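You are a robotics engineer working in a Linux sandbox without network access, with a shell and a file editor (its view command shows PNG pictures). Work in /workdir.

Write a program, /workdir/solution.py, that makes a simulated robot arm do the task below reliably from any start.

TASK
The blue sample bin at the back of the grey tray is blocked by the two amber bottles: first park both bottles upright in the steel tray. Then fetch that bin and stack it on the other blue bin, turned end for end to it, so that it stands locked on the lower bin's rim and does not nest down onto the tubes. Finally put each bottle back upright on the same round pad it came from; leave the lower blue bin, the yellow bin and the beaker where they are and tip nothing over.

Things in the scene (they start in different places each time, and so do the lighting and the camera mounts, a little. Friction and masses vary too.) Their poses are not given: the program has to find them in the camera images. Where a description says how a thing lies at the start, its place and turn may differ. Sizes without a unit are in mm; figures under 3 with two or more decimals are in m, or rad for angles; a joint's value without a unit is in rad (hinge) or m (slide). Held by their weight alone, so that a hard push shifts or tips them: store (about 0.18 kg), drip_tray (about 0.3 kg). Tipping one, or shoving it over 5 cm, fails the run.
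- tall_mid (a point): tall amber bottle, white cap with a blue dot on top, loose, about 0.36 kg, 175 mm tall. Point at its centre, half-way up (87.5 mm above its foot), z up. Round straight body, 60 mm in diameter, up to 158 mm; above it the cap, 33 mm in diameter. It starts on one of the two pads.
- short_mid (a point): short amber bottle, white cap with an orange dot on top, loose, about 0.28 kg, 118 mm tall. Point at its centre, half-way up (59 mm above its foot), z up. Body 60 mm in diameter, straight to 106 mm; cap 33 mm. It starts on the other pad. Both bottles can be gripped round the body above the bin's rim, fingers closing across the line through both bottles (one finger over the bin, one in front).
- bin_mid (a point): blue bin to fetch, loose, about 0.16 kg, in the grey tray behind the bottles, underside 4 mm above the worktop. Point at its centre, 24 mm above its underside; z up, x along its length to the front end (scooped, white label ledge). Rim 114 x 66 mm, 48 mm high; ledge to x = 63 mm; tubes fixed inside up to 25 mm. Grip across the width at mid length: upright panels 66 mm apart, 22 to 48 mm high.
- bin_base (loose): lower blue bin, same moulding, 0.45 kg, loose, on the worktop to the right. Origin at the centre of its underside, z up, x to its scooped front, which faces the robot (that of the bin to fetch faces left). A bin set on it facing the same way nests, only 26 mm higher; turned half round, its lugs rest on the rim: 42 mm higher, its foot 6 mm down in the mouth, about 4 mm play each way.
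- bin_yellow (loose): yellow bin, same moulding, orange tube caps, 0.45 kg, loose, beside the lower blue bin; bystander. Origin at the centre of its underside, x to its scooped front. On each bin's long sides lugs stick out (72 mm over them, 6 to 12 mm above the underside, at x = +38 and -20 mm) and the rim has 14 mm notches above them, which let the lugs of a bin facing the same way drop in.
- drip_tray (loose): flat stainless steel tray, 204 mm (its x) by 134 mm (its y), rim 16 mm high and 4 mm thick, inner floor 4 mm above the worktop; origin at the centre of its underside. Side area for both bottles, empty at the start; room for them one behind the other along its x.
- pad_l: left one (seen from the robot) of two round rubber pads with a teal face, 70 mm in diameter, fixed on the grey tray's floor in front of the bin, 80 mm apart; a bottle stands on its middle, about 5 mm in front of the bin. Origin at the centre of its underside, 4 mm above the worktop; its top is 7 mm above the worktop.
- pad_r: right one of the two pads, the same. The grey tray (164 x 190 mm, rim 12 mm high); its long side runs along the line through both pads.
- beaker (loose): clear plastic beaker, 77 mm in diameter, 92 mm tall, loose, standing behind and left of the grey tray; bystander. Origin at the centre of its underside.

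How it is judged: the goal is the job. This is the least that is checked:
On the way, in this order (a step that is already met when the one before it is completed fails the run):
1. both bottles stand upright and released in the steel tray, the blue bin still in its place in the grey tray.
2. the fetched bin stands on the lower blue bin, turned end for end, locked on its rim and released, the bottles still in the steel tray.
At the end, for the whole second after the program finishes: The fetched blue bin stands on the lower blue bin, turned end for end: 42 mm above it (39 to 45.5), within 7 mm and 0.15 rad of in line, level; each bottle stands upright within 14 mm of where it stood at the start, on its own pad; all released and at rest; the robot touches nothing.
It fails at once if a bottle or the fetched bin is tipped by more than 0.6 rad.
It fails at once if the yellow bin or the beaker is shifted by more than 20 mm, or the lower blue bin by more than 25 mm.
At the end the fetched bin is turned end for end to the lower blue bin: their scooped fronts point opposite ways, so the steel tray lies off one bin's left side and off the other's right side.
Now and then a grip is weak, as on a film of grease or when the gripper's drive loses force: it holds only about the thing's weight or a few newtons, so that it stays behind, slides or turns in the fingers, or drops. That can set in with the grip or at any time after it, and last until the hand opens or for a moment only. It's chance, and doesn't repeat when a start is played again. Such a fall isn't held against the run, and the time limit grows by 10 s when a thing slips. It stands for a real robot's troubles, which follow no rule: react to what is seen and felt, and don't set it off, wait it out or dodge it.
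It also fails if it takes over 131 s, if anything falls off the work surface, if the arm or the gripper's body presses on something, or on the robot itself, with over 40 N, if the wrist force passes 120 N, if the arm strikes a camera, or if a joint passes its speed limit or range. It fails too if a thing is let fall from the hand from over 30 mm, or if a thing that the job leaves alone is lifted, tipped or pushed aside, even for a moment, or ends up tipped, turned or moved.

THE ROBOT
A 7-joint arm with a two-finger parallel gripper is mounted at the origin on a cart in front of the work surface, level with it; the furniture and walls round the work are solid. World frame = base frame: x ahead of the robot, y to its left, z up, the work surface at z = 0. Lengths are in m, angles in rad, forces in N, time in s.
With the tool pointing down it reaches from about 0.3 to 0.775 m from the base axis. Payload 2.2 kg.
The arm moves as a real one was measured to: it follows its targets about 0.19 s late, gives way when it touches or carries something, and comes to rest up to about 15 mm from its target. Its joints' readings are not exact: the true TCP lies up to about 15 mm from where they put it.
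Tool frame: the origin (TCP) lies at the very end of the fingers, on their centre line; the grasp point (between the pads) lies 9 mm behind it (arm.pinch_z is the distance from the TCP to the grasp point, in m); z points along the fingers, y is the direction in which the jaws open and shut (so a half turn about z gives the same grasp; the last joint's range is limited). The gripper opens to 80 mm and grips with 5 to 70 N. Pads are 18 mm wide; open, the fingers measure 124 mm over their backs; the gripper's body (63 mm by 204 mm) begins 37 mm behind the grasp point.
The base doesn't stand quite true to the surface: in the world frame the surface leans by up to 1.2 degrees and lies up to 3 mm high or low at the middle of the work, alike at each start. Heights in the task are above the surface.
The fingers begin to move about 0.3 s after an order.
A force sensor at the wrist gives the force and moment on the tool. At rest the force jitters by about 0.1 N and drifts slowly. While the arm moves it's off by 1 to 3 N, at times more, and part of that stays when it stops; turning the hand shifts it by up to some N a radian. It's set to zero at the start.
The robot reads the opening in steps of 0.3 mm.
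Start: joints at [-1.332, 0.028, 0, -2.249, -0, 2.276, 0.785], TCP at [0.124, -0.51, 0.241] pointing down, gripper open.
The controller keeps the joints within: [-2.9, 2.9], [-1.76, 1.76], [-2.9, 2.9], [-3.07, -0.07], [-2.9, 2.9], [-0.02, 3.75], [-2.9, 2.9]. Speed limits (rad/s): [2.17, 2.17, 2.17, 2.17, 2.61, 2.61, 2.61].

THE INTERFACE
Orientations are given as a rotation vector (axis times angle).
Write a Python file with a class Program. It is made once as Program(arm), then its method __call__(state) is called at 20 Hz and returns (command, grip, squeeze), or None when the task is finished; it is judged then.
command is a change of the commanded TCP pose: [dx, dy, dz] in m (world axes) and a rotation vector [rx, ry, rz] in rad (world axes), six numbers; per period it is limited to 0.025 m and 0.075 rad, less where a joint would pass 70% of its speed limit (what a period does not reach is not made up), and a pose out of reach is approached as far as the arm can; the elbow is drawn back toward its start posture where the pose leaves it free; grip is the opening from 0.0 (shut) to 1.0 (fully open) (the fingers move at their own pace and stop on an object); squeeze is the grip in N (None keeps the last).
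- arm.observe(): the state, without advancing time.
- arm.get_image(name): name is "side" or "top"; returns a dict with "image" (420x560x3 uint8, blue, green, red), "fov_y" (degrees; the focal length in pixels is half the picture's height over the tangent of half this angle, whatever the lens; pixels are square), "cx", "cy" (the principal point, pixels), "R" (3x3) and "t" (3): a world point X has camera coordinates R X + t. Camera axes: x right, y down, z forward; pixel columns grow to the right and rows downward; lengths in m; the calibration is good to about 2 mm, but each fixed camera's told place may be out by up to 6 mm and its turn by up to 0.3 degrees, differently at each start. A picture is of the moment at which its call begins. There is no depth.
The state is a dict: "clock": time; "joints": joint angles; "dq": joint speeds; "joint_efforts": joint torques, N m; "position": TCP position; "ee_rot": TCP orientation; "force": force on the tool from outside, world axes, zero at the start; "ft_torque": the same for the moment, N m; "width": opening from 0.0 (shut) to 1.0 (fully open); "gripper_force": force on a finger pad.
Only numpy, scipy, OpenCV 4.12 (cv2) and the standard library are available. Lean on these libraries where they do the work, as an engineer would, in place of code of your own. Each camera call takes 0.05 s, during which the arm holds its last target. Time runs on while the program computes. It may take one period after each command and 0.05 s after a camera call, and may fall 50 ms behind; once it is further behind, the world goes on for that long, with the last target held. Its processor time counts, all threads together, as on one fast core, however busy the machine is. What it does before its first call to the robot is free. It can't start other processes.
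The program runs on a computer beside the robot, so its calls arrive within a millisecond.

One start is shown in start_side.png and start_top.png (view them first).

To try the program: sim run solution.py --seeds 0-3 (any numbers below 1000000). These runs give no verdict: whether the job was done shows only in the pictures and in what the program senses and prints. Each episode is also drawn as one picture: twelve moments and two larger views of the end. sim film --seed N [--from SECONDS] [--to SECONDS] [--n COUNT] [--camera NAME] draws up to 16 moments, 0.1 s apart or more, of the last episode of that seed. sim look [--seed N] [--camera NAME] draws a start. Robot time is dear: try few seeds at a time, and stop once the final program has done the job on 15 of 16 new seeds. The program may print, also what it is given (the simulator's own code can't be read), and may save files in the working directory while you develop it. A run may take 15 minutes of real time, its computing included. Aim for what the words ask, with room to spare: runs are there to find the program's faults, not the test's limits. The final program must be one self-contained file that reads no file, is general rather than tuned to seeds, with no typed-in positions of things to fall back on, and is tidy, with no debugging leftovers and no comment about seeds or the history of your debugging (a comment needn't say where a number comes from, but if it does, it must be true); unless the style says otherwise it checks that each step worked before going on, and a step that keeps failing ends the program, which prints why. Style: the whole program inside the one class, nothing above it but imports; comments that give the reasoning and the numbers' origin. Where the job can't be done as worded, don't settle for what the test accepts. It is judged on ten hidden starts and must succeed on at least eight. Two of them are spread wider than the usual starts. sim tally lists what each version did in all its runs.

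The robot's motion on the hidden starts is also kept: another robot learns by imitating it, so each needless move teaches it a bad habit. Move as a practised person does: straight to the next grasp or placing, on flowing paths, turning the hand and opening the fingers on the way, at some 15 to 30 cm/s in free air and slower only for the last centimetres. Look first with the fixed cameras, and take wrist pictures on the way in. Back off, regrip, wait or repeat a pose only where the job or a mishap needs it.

View /workdir/start_side.png

View /workdir/start_top.png

```bash
cd /workdir; ls -la; sim --help; sim run --help; sim look --help; sim film --help; nproc; python3 -V
```

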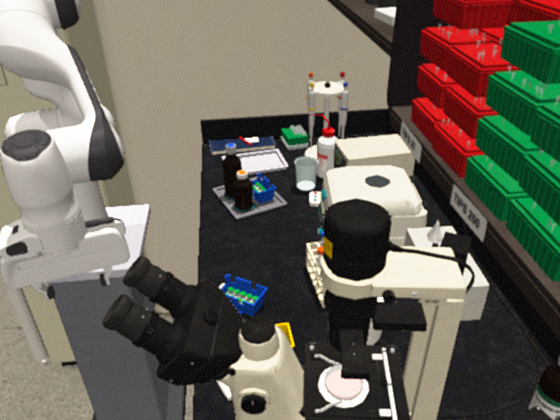

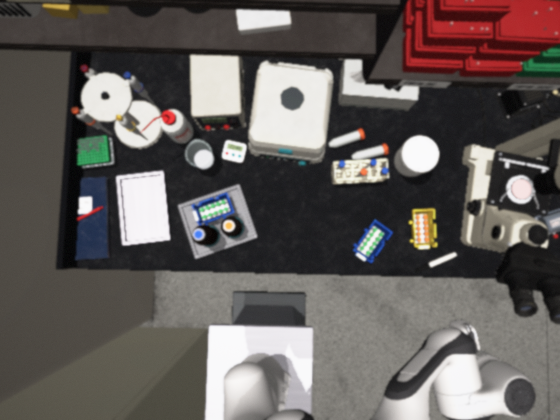

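```text
total 744
drwxr-xr-x  3 agent agent   4096 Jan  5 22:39 .
drwxr-xr-x 23 root  root    4096 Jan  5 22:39 ..
drwxr-xr-x  2 agent agent   4096 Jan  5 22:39 pics
-rw-r--r--  1 agent agent 433630 Jan  1  1970 start_side.png
-rw-r--r--  1 agent agent 314125 Jan  1  1970 start_top.png
usage: sim [-h] {run,look,film,tally} ...

positional arguments:
  {run,look,film,tally}

options:
  -h, --help            show this help message and exit
usage: sim run [-h] [--seeds SEEDS] [--film] program

positional arguments:
  program

options:
  -h, --help     show this help message and exit
  --seeds SEEDS
  --film
usage: sim look [-h] [--seed SEED] [--camera CAMERA]

options:
  -h, --help       show this help message and exit
  --seed SEED
  --camera CAMERA
usage: sim film [-h] [--seed SEED] [--from START] [--to STOP] [--n N]
                [--camera CAMERA]

options:
  -h, --help       show this help message and exit
  --seed SEED
  --from START
  --to STOP
  --n N
  --camera CAMERA
4
Python 3.13.15
```

```bash
cd /workdir; mkdir -p data; cat > probe.py <<'E'
import numpy as np, pickle, os, time
class Program:
    def __init__(s, arm):
        s.arm=arm
    def __call__(s, st):
        d={'st':st,'top':[s.arm.get_image('top') for i in range(4)],'side':[s.arm.get_image('side') for i in range(4)]}
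        n=len(os.listdir('/workdir/data'))
        tag='%.5f'%d['top'][0]['t'][0]
        pickle.dump(d,open('/workdir/data/p_%s.pkl'%tag,'wb'))
        print(tag, st, s.arm.pinch_z, [a for a in dir(s.arm) if a[0]!='_'])
        for c in('top','side'): print({k:v for k,v in d[c][0].items() if k!='image'})
        return None
E
time sim run probe.py --seeds 0-1; ls data pics; sim look --seed 0
```

```text
seed 0: ran (1.7 s)
  peaks (forces smoothed over 0.04 s; joint_speed as a share of its limit): {'wrist_N': 0.06, 'joint_speed': 0.0}
  printed:
    -0.06580 {'clock': 0.0, 'joints': array([-1.33205793e+00,  2.65803725e-02,  1.11081802e-04, -2.24814727e+00,
            3.98300746e-08,  2.27645656e+00,  7.85406147e-01]), 'dq': array([-0.00285809, -0.00142996, -0.00273127, -0.00079431,  0.00101083,
            0.00415351,  0.00084713]), 'joint_efforts': array([-6.98160004e-02, -2.90720598e+01, -1.99967573e-02,  2.05661998e+01,
            4.68313377e-01,  2.18779690e+00, -3.35633946e-02]), 'position': array([ 0.12429447, -0.51045349,  0.24200598]), 'ee_rot': array([ 2.46943622e+00, -1.94030642e+00,  2.13763781e-03]), 'force': array([0., 0., 0.]), 'ft_torque': array([-0.00190081, -0.00122952, -0.00285913]), 'gripper_force': 0.0, 'width': 0.9994285714285716} 0.0088 ['PlanningError', 'get_image', 'observe', 'pinch_z']
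    {'fov_y': 50.777816688956456, 'cx': 288.1654214890247, 'cy': 206.30841579057585, 'R': array([[ 0.00264528, -0.99994795,  0.0098538 ],
           [-0.99509452, -0.00360667, -0.09886297],
           [ 0.09889336, -0.00954394, -0.99505227]]), 't': array([-0.06579557,  0.54760513,  1.34266497])}
    {'fov_y': 46.725983099893185, 'cx': 275.2168619696642, 'cy': 204.99335099919048, 'R': array([[ 0.99288193, -0.11818873, -0.01472742],
           [-0.07634946, -0.53668603, -0.84032069],
           [ 0.09141243,  0.83546366, -0.54188951]]), 't': array([-0.52877827,  0.06304887,  1.3989985 ])}
seed 1: ran (1.7 s)
  peaks (forces smoothed over 0.04 s; joint_speed as a share of its limit): {'wrist_N': 0.06, 'joint_speed': 0.0}
  printed:
    -0.07211 {'clock': 0.0, 'joints': array([-1.33205385e+00,  2.65841081e-02,  1.05397216e-04, -2.24815132e+00,
            1.19129896e-06,  2.27646734e+00,  7.85398091e-01]), 'dq': array([-0.00244323, -0.00037635,  0.00268147,  0.00166002,  0.00136696,
            0.00200003,  0.00165993]), 'joint_efforts': array([-6.86423070e-02, -2.90633265e+01, -1.57982967e-02,  2.05765960e+01,
            4.76092973e-01,  2.19115113e+00, -3.37001360e-02]), 'position': array([ 0.12429385, -0.51045403,  0.24200321]), 'ee_rot': array([ 2.46944074e+00, -1.94029858e+00,  2.14202379e-03]), 'force': array([0., 0., 0.]), 'ft_torque': array([ 0.00282141, -0.00645526,  0.00190986]), 'gripper_force': 0.0, 'width': 0.9994285714285716} 0.0088 ['PlanningError', 'get_image', 'observe', 'pinch_z']
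    {'fov_y': 50.777816688956456, 'cx': 288.1654214890247, 'cy': 206.30841579057585, 'R': array([[-0.01931401, -0.99972583,  0.01323786],
           [-0.99704413,  0.01827404, -0.07462619],
           [ 0.07436382, -0.01464006, -0.99712371]]), 't': array([-0.07210613,  0.51547977,  1.35087288])}
    {'fov_y': 46.725983099893185, 'cx': 275.2168619696642, 'cy': 204.99335099919048, 'R': array([[ 0.99505626, -0.09921422, -0.00442357],
           [-0.06004901, -0.5655816 , -0.82250324],
           [ 0.07910213,  0.81870263, -0.56874323]]), 't': array([-0.53198843,  0.03067377,  1.41303861])}
2 run
data:
p_-0.06580.pkl
p_-0.07211.pkl

pics:
picture: /workdir/pics/look_1.png

real	0m7.315s
user	0m0.024s
sys	0m0.004s
```

```bash
cd /workdir; ls -la . data pics; sim tally
```

View /workdir/pics/look_1.png

```text
.:
total 752
drwxr-xr-x  4 agent agent   4096 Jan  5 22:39 .
drwxr-xr-x 23 root  root    4096 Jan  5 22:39 ..
drwxr-xr-x  2 agent agent   4096 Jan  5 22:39 data
drwxr-xr-x  2 agent agent   4096 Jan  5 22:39 pics
-rw-r--r--  1 agent agent    568 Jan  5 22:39 probe.py
-rw-r--r--  1 agent agent 433630 Jan  1  1970 start_side.png
-rw-r--r--  1 agent agent 314125 Jan  1  1970 start_top.png

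data:
total 11040
drwxr-xr-x 2 agent agent    4096 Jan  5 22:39 .
drwxr-xr-x 4 agent agent    4096 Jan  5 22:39 ..
-rw-r--r-- 1 agent agent 5647605 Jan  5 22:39 p_-0.06580.pkl
-rw-r--r-- 1 agent agent 5647605 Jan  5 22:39 p_-0.07211.pkl

pics:
total 428
drwxr-xr-x 2 agent agent   4096 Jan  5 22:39 .
drwxr-xr-x 4 agent agent   4096 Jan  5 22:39 ..
-rw-r--r-- 1 agent agent 429199 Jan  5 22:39 look_1.png
version 1, probe.py: 2 runs, on seeds 0-1; peak wrist force 0 N, highest fall 0 mm, largest shift of a thing to be left alone 0 mm
The program as it stands hasn't run.
```

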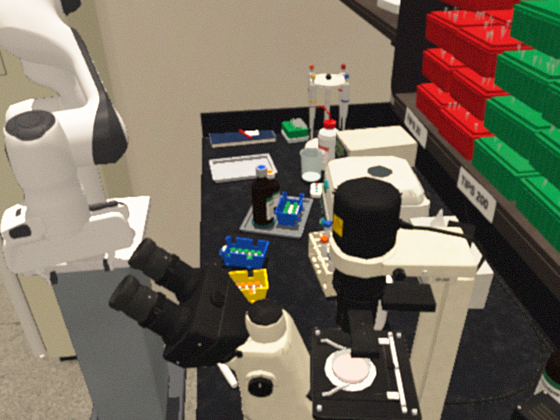

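```bash
cd /workdir; mv data/p_-0.06580.pkl data/s0.pkl; mv data/p_-0.07211.pkl data/s1.pkl
sed -i '/for c in/d; s/print(tag, st.*/print("TAG",tag)/' probe.py
sim run probe.py --seeds 2-19 > log.txt; python3 - <<'E'
import re,os
t=open('log.txt').read()
for s,tag in re.findall(r'seed (\d+):.*?TAG (\S+)',t,re.S): os.rename(f'data/p_{tag}.pkl',f'data/s{s}.pkl')
import pickle,numpy as np,cv2
ims=[];ims2=[]
for s in range(20):
    d=pickle.load(open(f'data/s{s}.pkl','rb'))
    im=np.mean([x['image'] for x in d['top']],0).astype(np.uint8)[90:300,60:500].copy()
    cv2.putText(im,str(s),(5,200),0,.6,(0,255,255),2); ims.append(im)
    im=np.mean([x['image'] for x in d['side']],0).astype(np.uint8)[100:380,160:380].copy()
    cv2.putText(im,str(s),(5,20),0,.6,(0,255,255),2); ims2.append(cv2.resize(im,None,fx=1.5,fy=1.5,interpolation=cv2.INTER_CUBIC))
    print(s,[(-d[c][0]['R'].T@d[c][0]['t']).round(3) for c in('top','side')], d['top'][0]['fov_y'])
cv2.imwrite('pics/a.png',np.vstack([np.hstack(ims[i:i+4]) for i in range(0,20,4)]))
cv2.imwrite('pics/b.png',np.vstack([np.hstack(ims2[i:i+5]) for i in range(0,20,5)]))
E
```

View /workdir/pics/a.png

View /workdir/pics/b.png

```text
0 [array([ 0.412, -0.051,  1.391]), array([ 0.402, -1.197,  0.803])] 50.777816688956456
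1 [array([ 0.412, -0.062,  1.386]), array([ 0.419, -1.192,  0.827])] 50.777816688956456
2 [array([ 0.398, -0.069,  1.415]), array([ 0.425, -1.197,  0.822])] 50.777816688956456
3 [array([ 0.414, -0.069,  1.41 ]), array([ 0.401, -1.2  ,  0.818])] 50.777816688956456
4 [array([ 0.414, -0.064,  1.383]), array([ 0.408, -1.191,  0.827])] 50.777816688956456
5 [array([ 0.389, -0.063,  1.413]), array([ 0.43 , -1.203,  0.813])] 50.777816688956456
6 [array([ 0.396, -0.082,  1.414]), array([ 0.405, -1.202,  0.828])] 50.777816688956456
7 [array([ 0.413, -0.053,  1.383]), array([ 0.404, -1.217,  0.798])] 50.777816688956456
8 [array([ 0.388, -0.057,  1.405]), array([ 0.43 , -1.189,  0.82 ])] 50.777816688956456
9 [array([ 0.386, -0.068,  1.41 ]), array([ 0.421, -1.217,  0.81 ])] 50.777816688956456
10 [array([ 0.401, -0.067,  1.417]), array([ 0.417, -1.177,  0.803])] 50.777816688956456
11 [array([ 0.39 , -0.065,  1.384]), array([ 0.407, -1.2  ,  0.808])] 50.777816688956456
12 [array([ 0.393, -0.071,  1.416]), array([ 0.425, -1.209,  0.823])] 50.777816688956456
13 [array([ 0.412, -0.077,  1.393]), array([ 0.429, -1.215,  0.808])] 50.777816688956456
14 [array([ 0.388, -0.068,  1.384]), array([ 0.435, -1.183,  0.808])] 50.777816688956456
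15 [array([ 0.392, -0.079,  1.384]), array([ 0.434, -1.214,  0.821])] 50.777816688956456
16 [array([ 0.386, -0.068,  1.415]), array([ 0.436, -1.206,  0.822])] 50.777816688956456
17 [array([ 0.409, -0.055,  1.382]), array([ 0.412, -1.217,  0.823])] 50.777816688956456
18 [array([ 0.383, -0.075,  1.409]), array([ 0.407, -1.199,  0.837])] 50.777816688956456
19 [array([ 0.394, -0.072,  1.413]), array([ 0.41 , -1.183,  0.807])] 50.777816688956456
```

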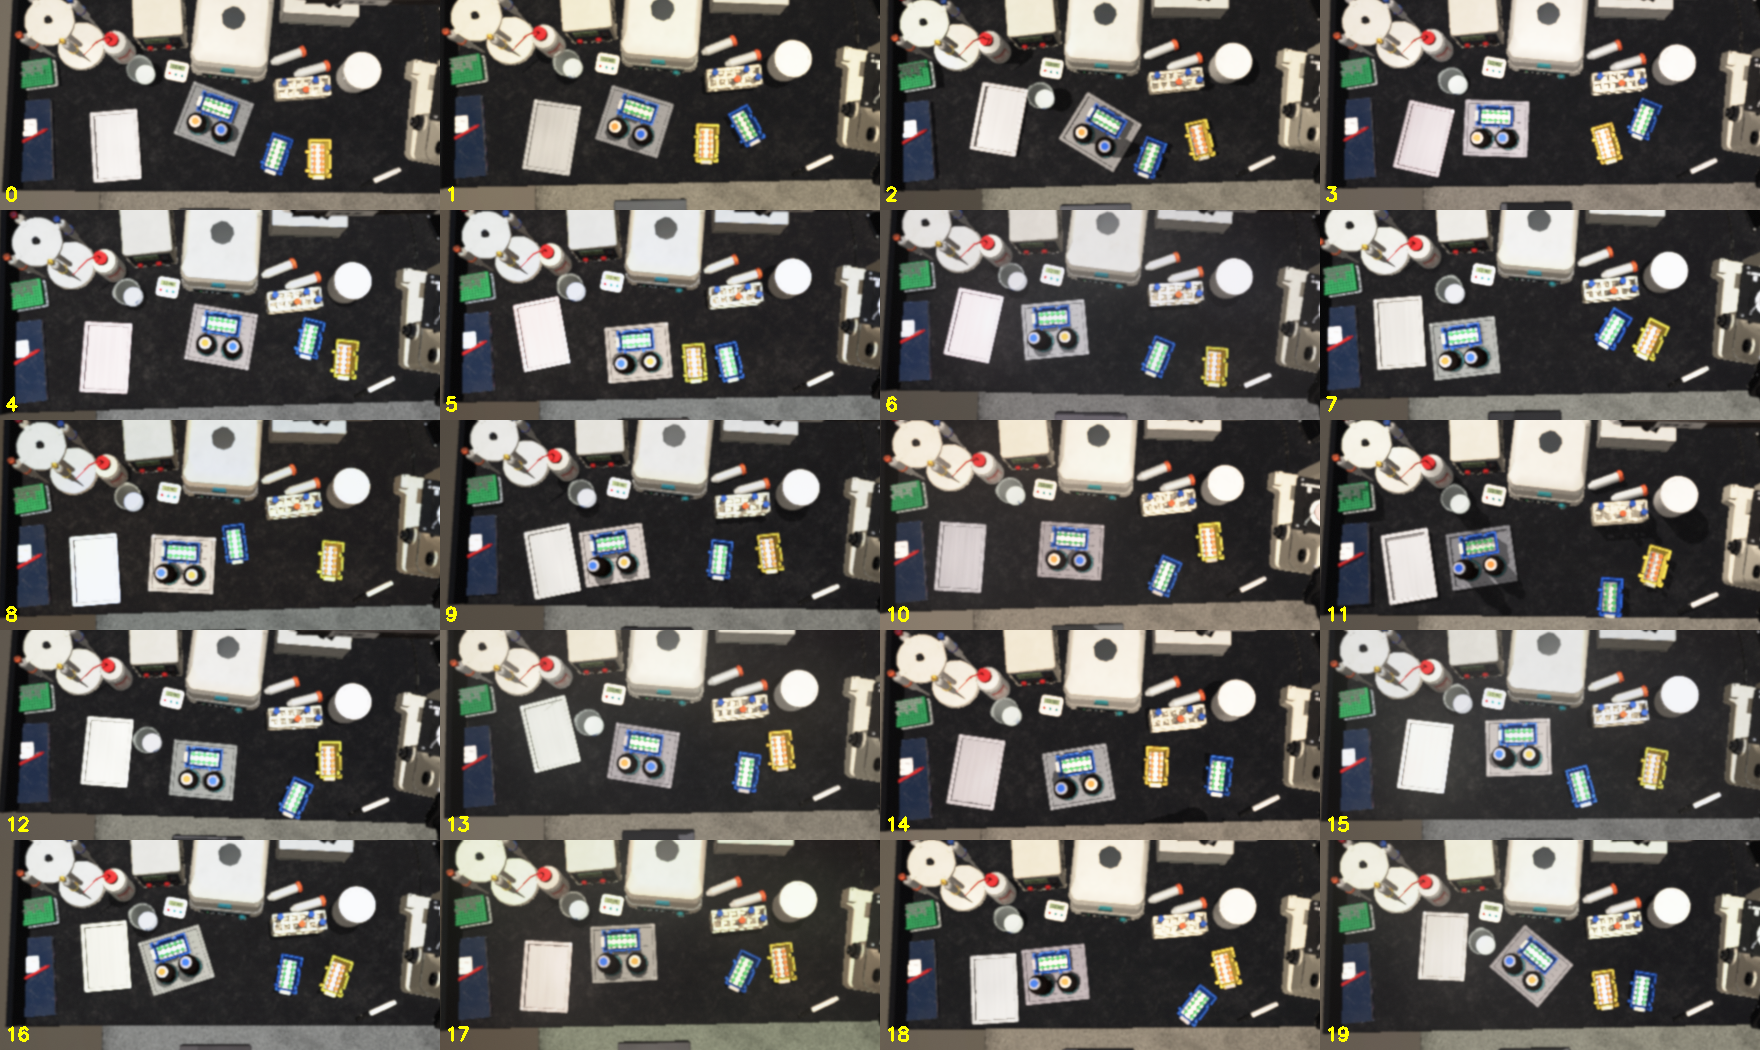

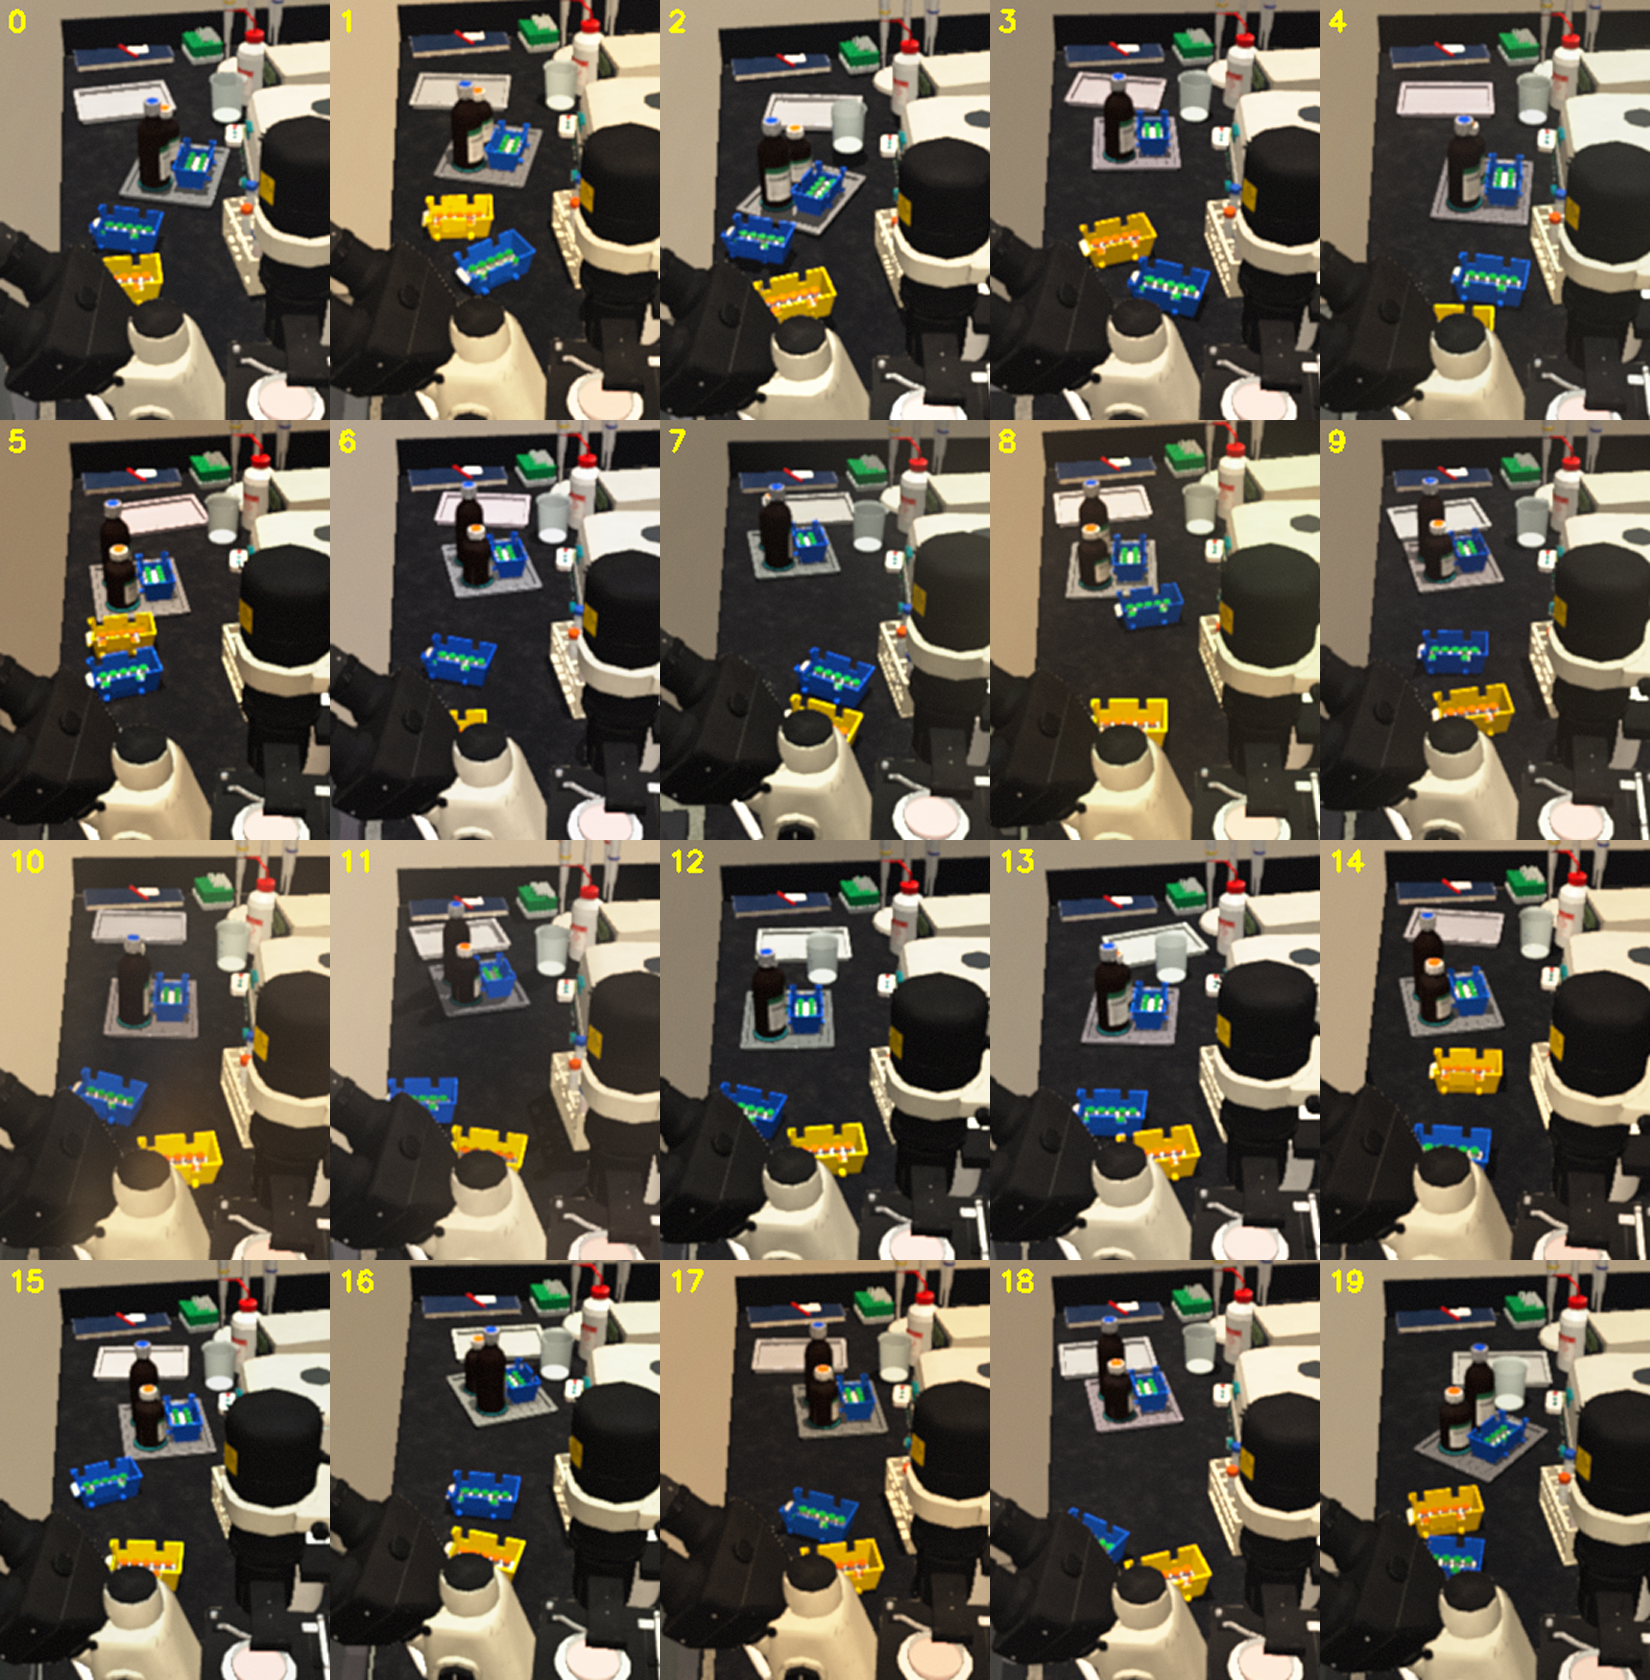

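```bash
cd /workdir; cat > ut.py <<'E'
import pickle,numpy as np,cv2
def load(s):
    return pickle.load(open(f'/workdir/data/s{s}.pkl','rb'))
def avg(l):
    c=dict(l[0]); c['image']=np.mean([x['image'] for x in l],0).astype(np.float32); return c
def proj(c,X):
    Y=np.asarray(X)@c['R'].T+c['t']; f=210/np.tan(np.radians(c['fov_y']/2))
    return Y[...,:2]/Y[...,2:]*f+[c['cx'],c['cy']]
def back(c,uv,z):
    f=210/np.tan(np.radians(c['fov_y']/2)); o=-c['R'].T@c['t']
    d=c['R'].T@np.array([(uv[0]-c['cx'])/f,(uv[1]-c['cy'])/f,1]); return o+d*(z-o[2])/d[2]
def ortho(c,x0,x1,y0,y1,z,res):
    xs=np.arange(x1,x0,-res); ys=np.arange(y1,y0,-res)
    X=np.stack(np.broadcast_arrays(xs[:,None],ys[None],z),-1)
    uv=proj(c,X).astype(np.float32)
    return cv2.remap(c['image'],uv[...,0],uv[...,1],cv2.INTER_CUBIC)
E
python3 - <<'E'
from ut import *
rows=[]
for s in (0,11,19):
    d=load(s); c=avg(d['top'])
    rows.append(ortho(c,.27,.62,-.42,.48,0.03,.0005))
cv2.imwrite('pics/a.png',np.vstack(rows))
d=load(0)
cv2.imwrite('pics/b.png',np.vstack([cv2.resize(d[k][0]['image'],None,fx=2.4,fy=2.4,interpolation=cv2.INTER_CUBIC) for k in('top','side')]))
print(np.std([x['image'] for x in d['top']],0,ddof=1).mean())
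E
```

View /workdir/pics/a.png

View /workdir/pics/b.png

```text
0.8352394249787112
[ WARN:0@0.290] global loadsave.cpp:1063 imwrite_ Unsupported depth image for selected encoder is fallbacked to CV_8U.
```

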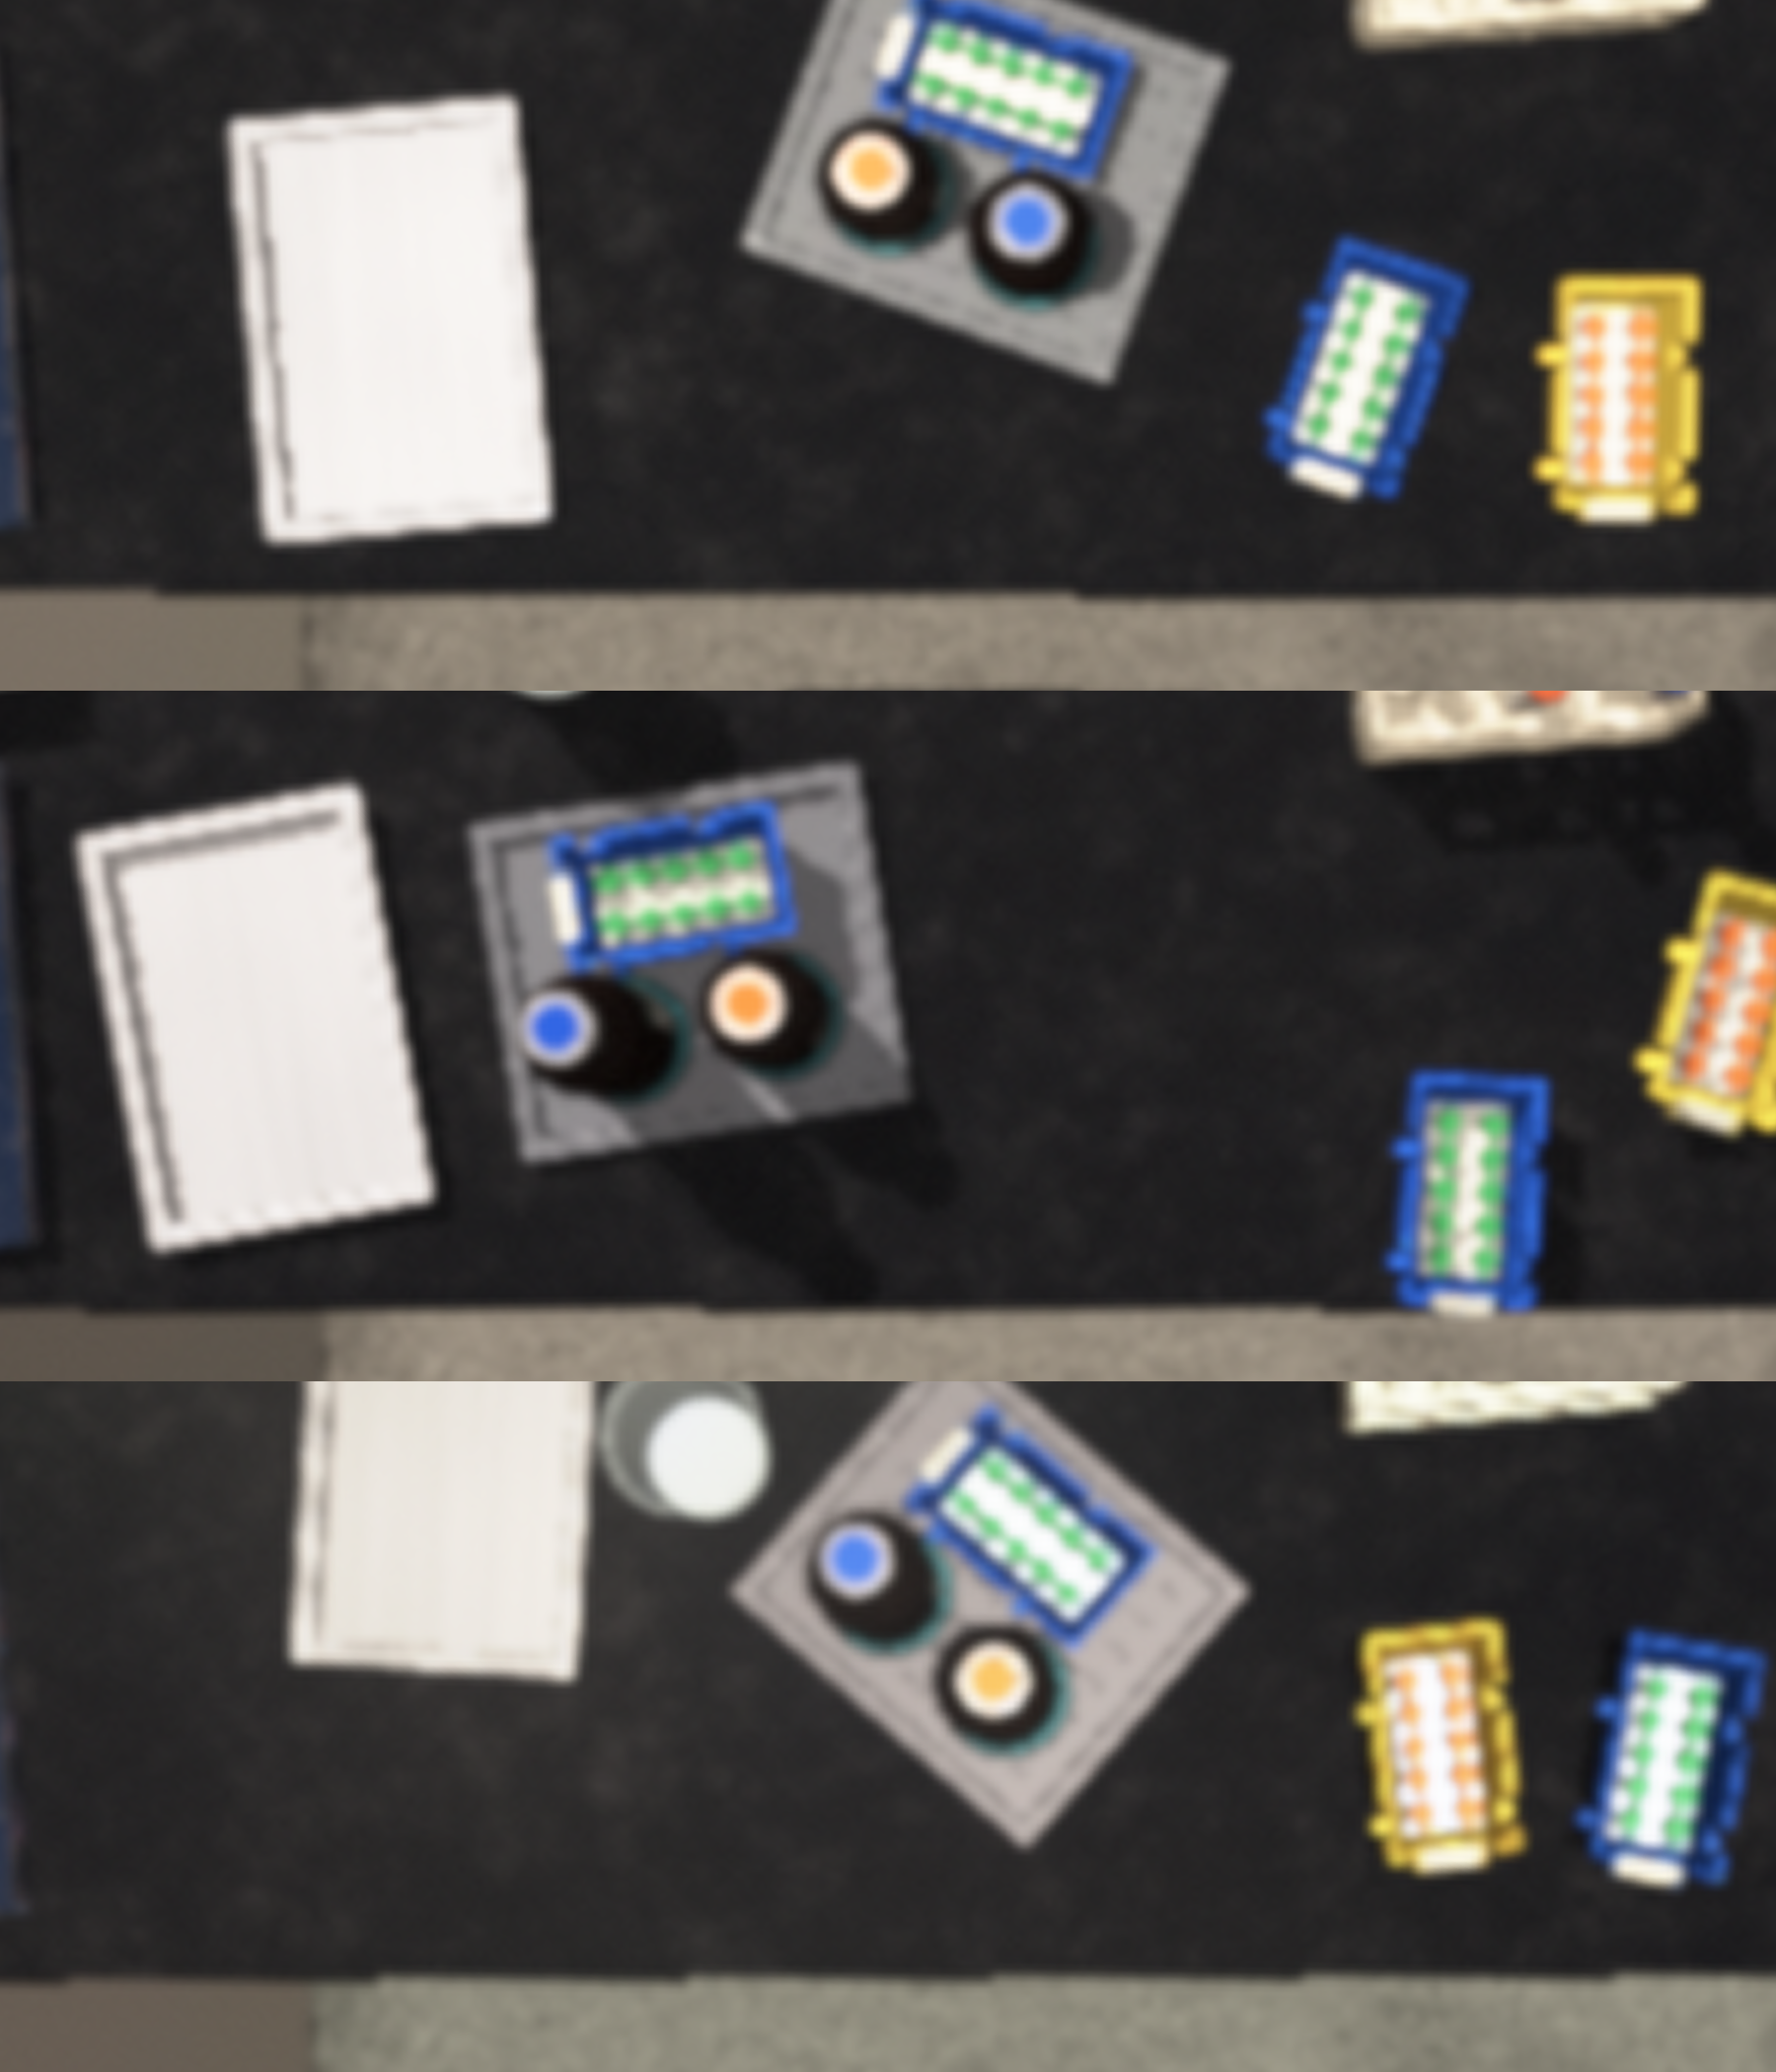

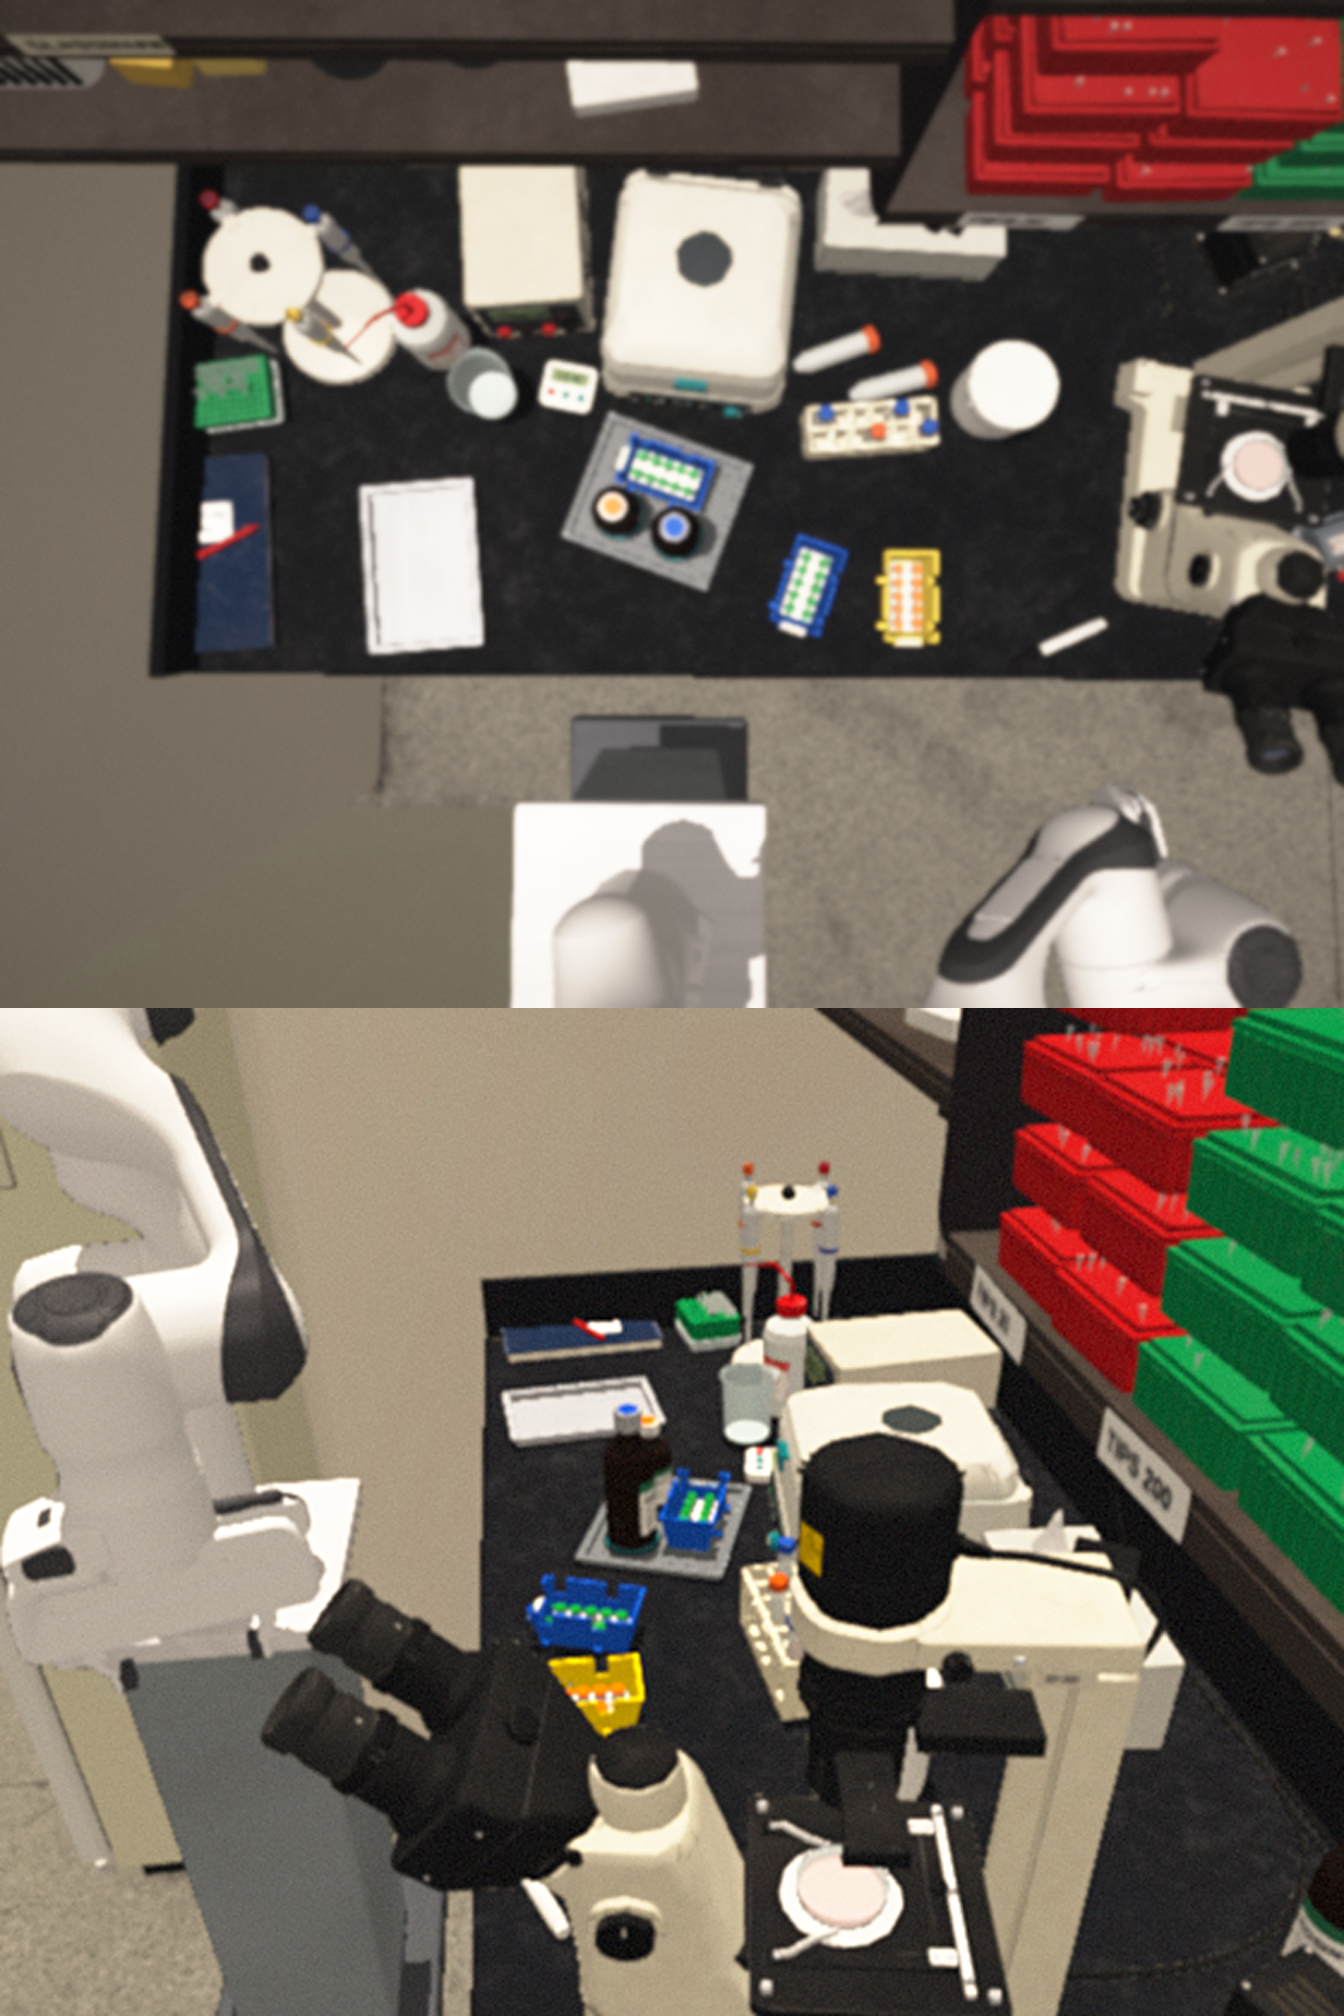

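```bash
cd /workdir; cat > sfm.py <<'E'
from ut import *
from scipy.optimize import least_squares
from scipy.spatial.transform import Rotation as Ro
from scipy.sparse import lil_matrix
def norm(im):
    g=np.log(cv2.cvtColor(im,cv2.COLOR_BGR2GRAY)+40)
    g=g-cv2.GaussianBlur(g,(0,0),5); g/=np.sqrt(cv2.GaussianBlur(g*g,(0,0),7))+.03
    return np.clip(128+45*g,0,255).astype(np.uint8)
def match(c0,c,p0):
    g0=norm(c0['image']); g=norm(c['image'])
    q=np.float32([[100,100],[460,100],[460,400],[100,400]])
    H=cv2.getPerspectiveTransform(q,np.float32([proj(c,back(c0,u,0.1)) for u in q]))
    w=cv2.warpPerspective(g,H,(560,420),flags=cv2.INTER_CUBIC|cv2.WARP_INVERSE_MAP,borderValue=128)
    p,st,er=cv2.calcOpticalFlowPyrLK(g0,w,p0,None,winSize=(13,13),maxLevel=2)
    u=cv2.perspectiveTransform(p,H)[:,0]
    ok=(st[:,0]>0)&(er[:,0]<9)&(u>8).all(1)&(u<[552,412]).all(1)
    return u,ok
def pj(c,X,e,k):
    Y=(X@c['R'].T+c['t']); Y=Y+np.cross(e[:3],Y)+e[3:]
    n=Y[:,:2]/Y[:,2:]; r=(n*n).sum(1)[:,None]; f=210/np.tan(np.radians(c['fov_y']/2))
    return n*(1+k[0]*r+k[1]*r*r)*f+[c['cx'],c['cy']]
if __name__=='__main__':
  for name in('top','side'):
    C=[avg(load(s)[name]) for s in range(20)]
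    m=np.full((420,560),255,np.uint8)
    if name=='top': m[140:280,135:410]=0; m[320:,380:]=0; m[335:,220:315]=0
    else: m[:290,:135]=0; m[140:320,200:325]=0
    p0=cv2.goodFeaturesToTrack(cv2.cvtColor(C[0]['image'],cv2.COLOR_BGR2GRAY),300,.004,7,mask=m,blockSize=5)
    U,O=map(np.array,zip(*[match(C[0],c,p0) for c in C]))
    keep=O.sum(0)>=12; U=U[:,keep];O=O[:,keep]; n=keep.sum()
    X=np.array([back(C[0],u,.1) for u in U[0]])
    def res(x):
        k=x[:2];e=x[2:122].reshape(20,6);X=x[122:].reshape(-1,3)
        return np.concatenate([((pj(C[i],X,e[i],k)-U[i])*O[i][:,None]/.2).ravel() for i in range(20)]+[(e/[.002,.002,.002,.003,.003,.003]).ravel(),[k[1]/.001]])
    x=np.r_[np.zeros(122),X.ravel()]
    S=lil_matrix((40*n+121,len(x)),dtype=int); S[:,:2]=1
    for i in range(20):
        S[i*2*n:(i+1)*2*n,2+6*i:8+6*i]=1
        for j in range(n): S[i*2*n+2*j:i*2*n+2*j+2,122+3*j:125+3*j]=1
    for i in range(120): S[40*n+i,2+i]=1
    from scipy.optimize._numdiff import approx_derivative
    import scipy.sparse as sp
    for it in range(25):
        r=res(x); J=approx_derivative(res,x,sparsity=S.tocsr(),method='2-point',abs_step=1e-6)
        w=1/(1+(r/(2 if it>4 else 10))**2); w[40*n:]=1
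        A=(J.T@sp.diags(w)@J).toarray(); x=x-np.linalg.solve(A+np.eye(len(x))*300,J.T@(w*r))
    r=res(x)[:40*n]; print(name,n,'k',x[:2],'med',np.median(abs(r[r!=0]))*.2)
    e=x[2:122].reshape(20,6); print(e.std(0)*1000)
    pickle.dump(dict(k=x[:2],e=e,X=x[122:].reshape(-1,3),p0=p0[keep],c0=C[0]),open(f'data/sfm_{name}.pkl','wb'))
    im=cv2.resize(C[0]['image'],None,fx=3,fy=3).astype(np.uint8)
    for u,P in zip(U[0],x[122:].reshape(-1,3)):
        cv2.circle(im,tuple((u*3+1).astype(int)),2,(0,0,255),-1);cv2.putText(im,'%d'%(P[2]*1000),tuple((u*3+3).astype(int)),0,.4,(255,120,255),1)
    cv2.imwrite(f'pics/sfm_{name}.png',im)
E
time python3 sfm.py
```

View /workdir/pics/sfm_top.png

```text
top 188 k [ 3.42849008e-03 -7.56486977e-05] med 0.08397403494802802
[2.20899947 2.1702605  2.38764564 2.46377607 3.7394324  3.05401572]
side 161 k [-2.95421563e-03 -6.94986507e-07] med 0.07439369279838104
[2.50424248 2.27058641 2.32210848 3.82770658 4.00269457 4.5097984 ]

real	0m3.222s
user	0m3.551s
sys	0m0.374s
```

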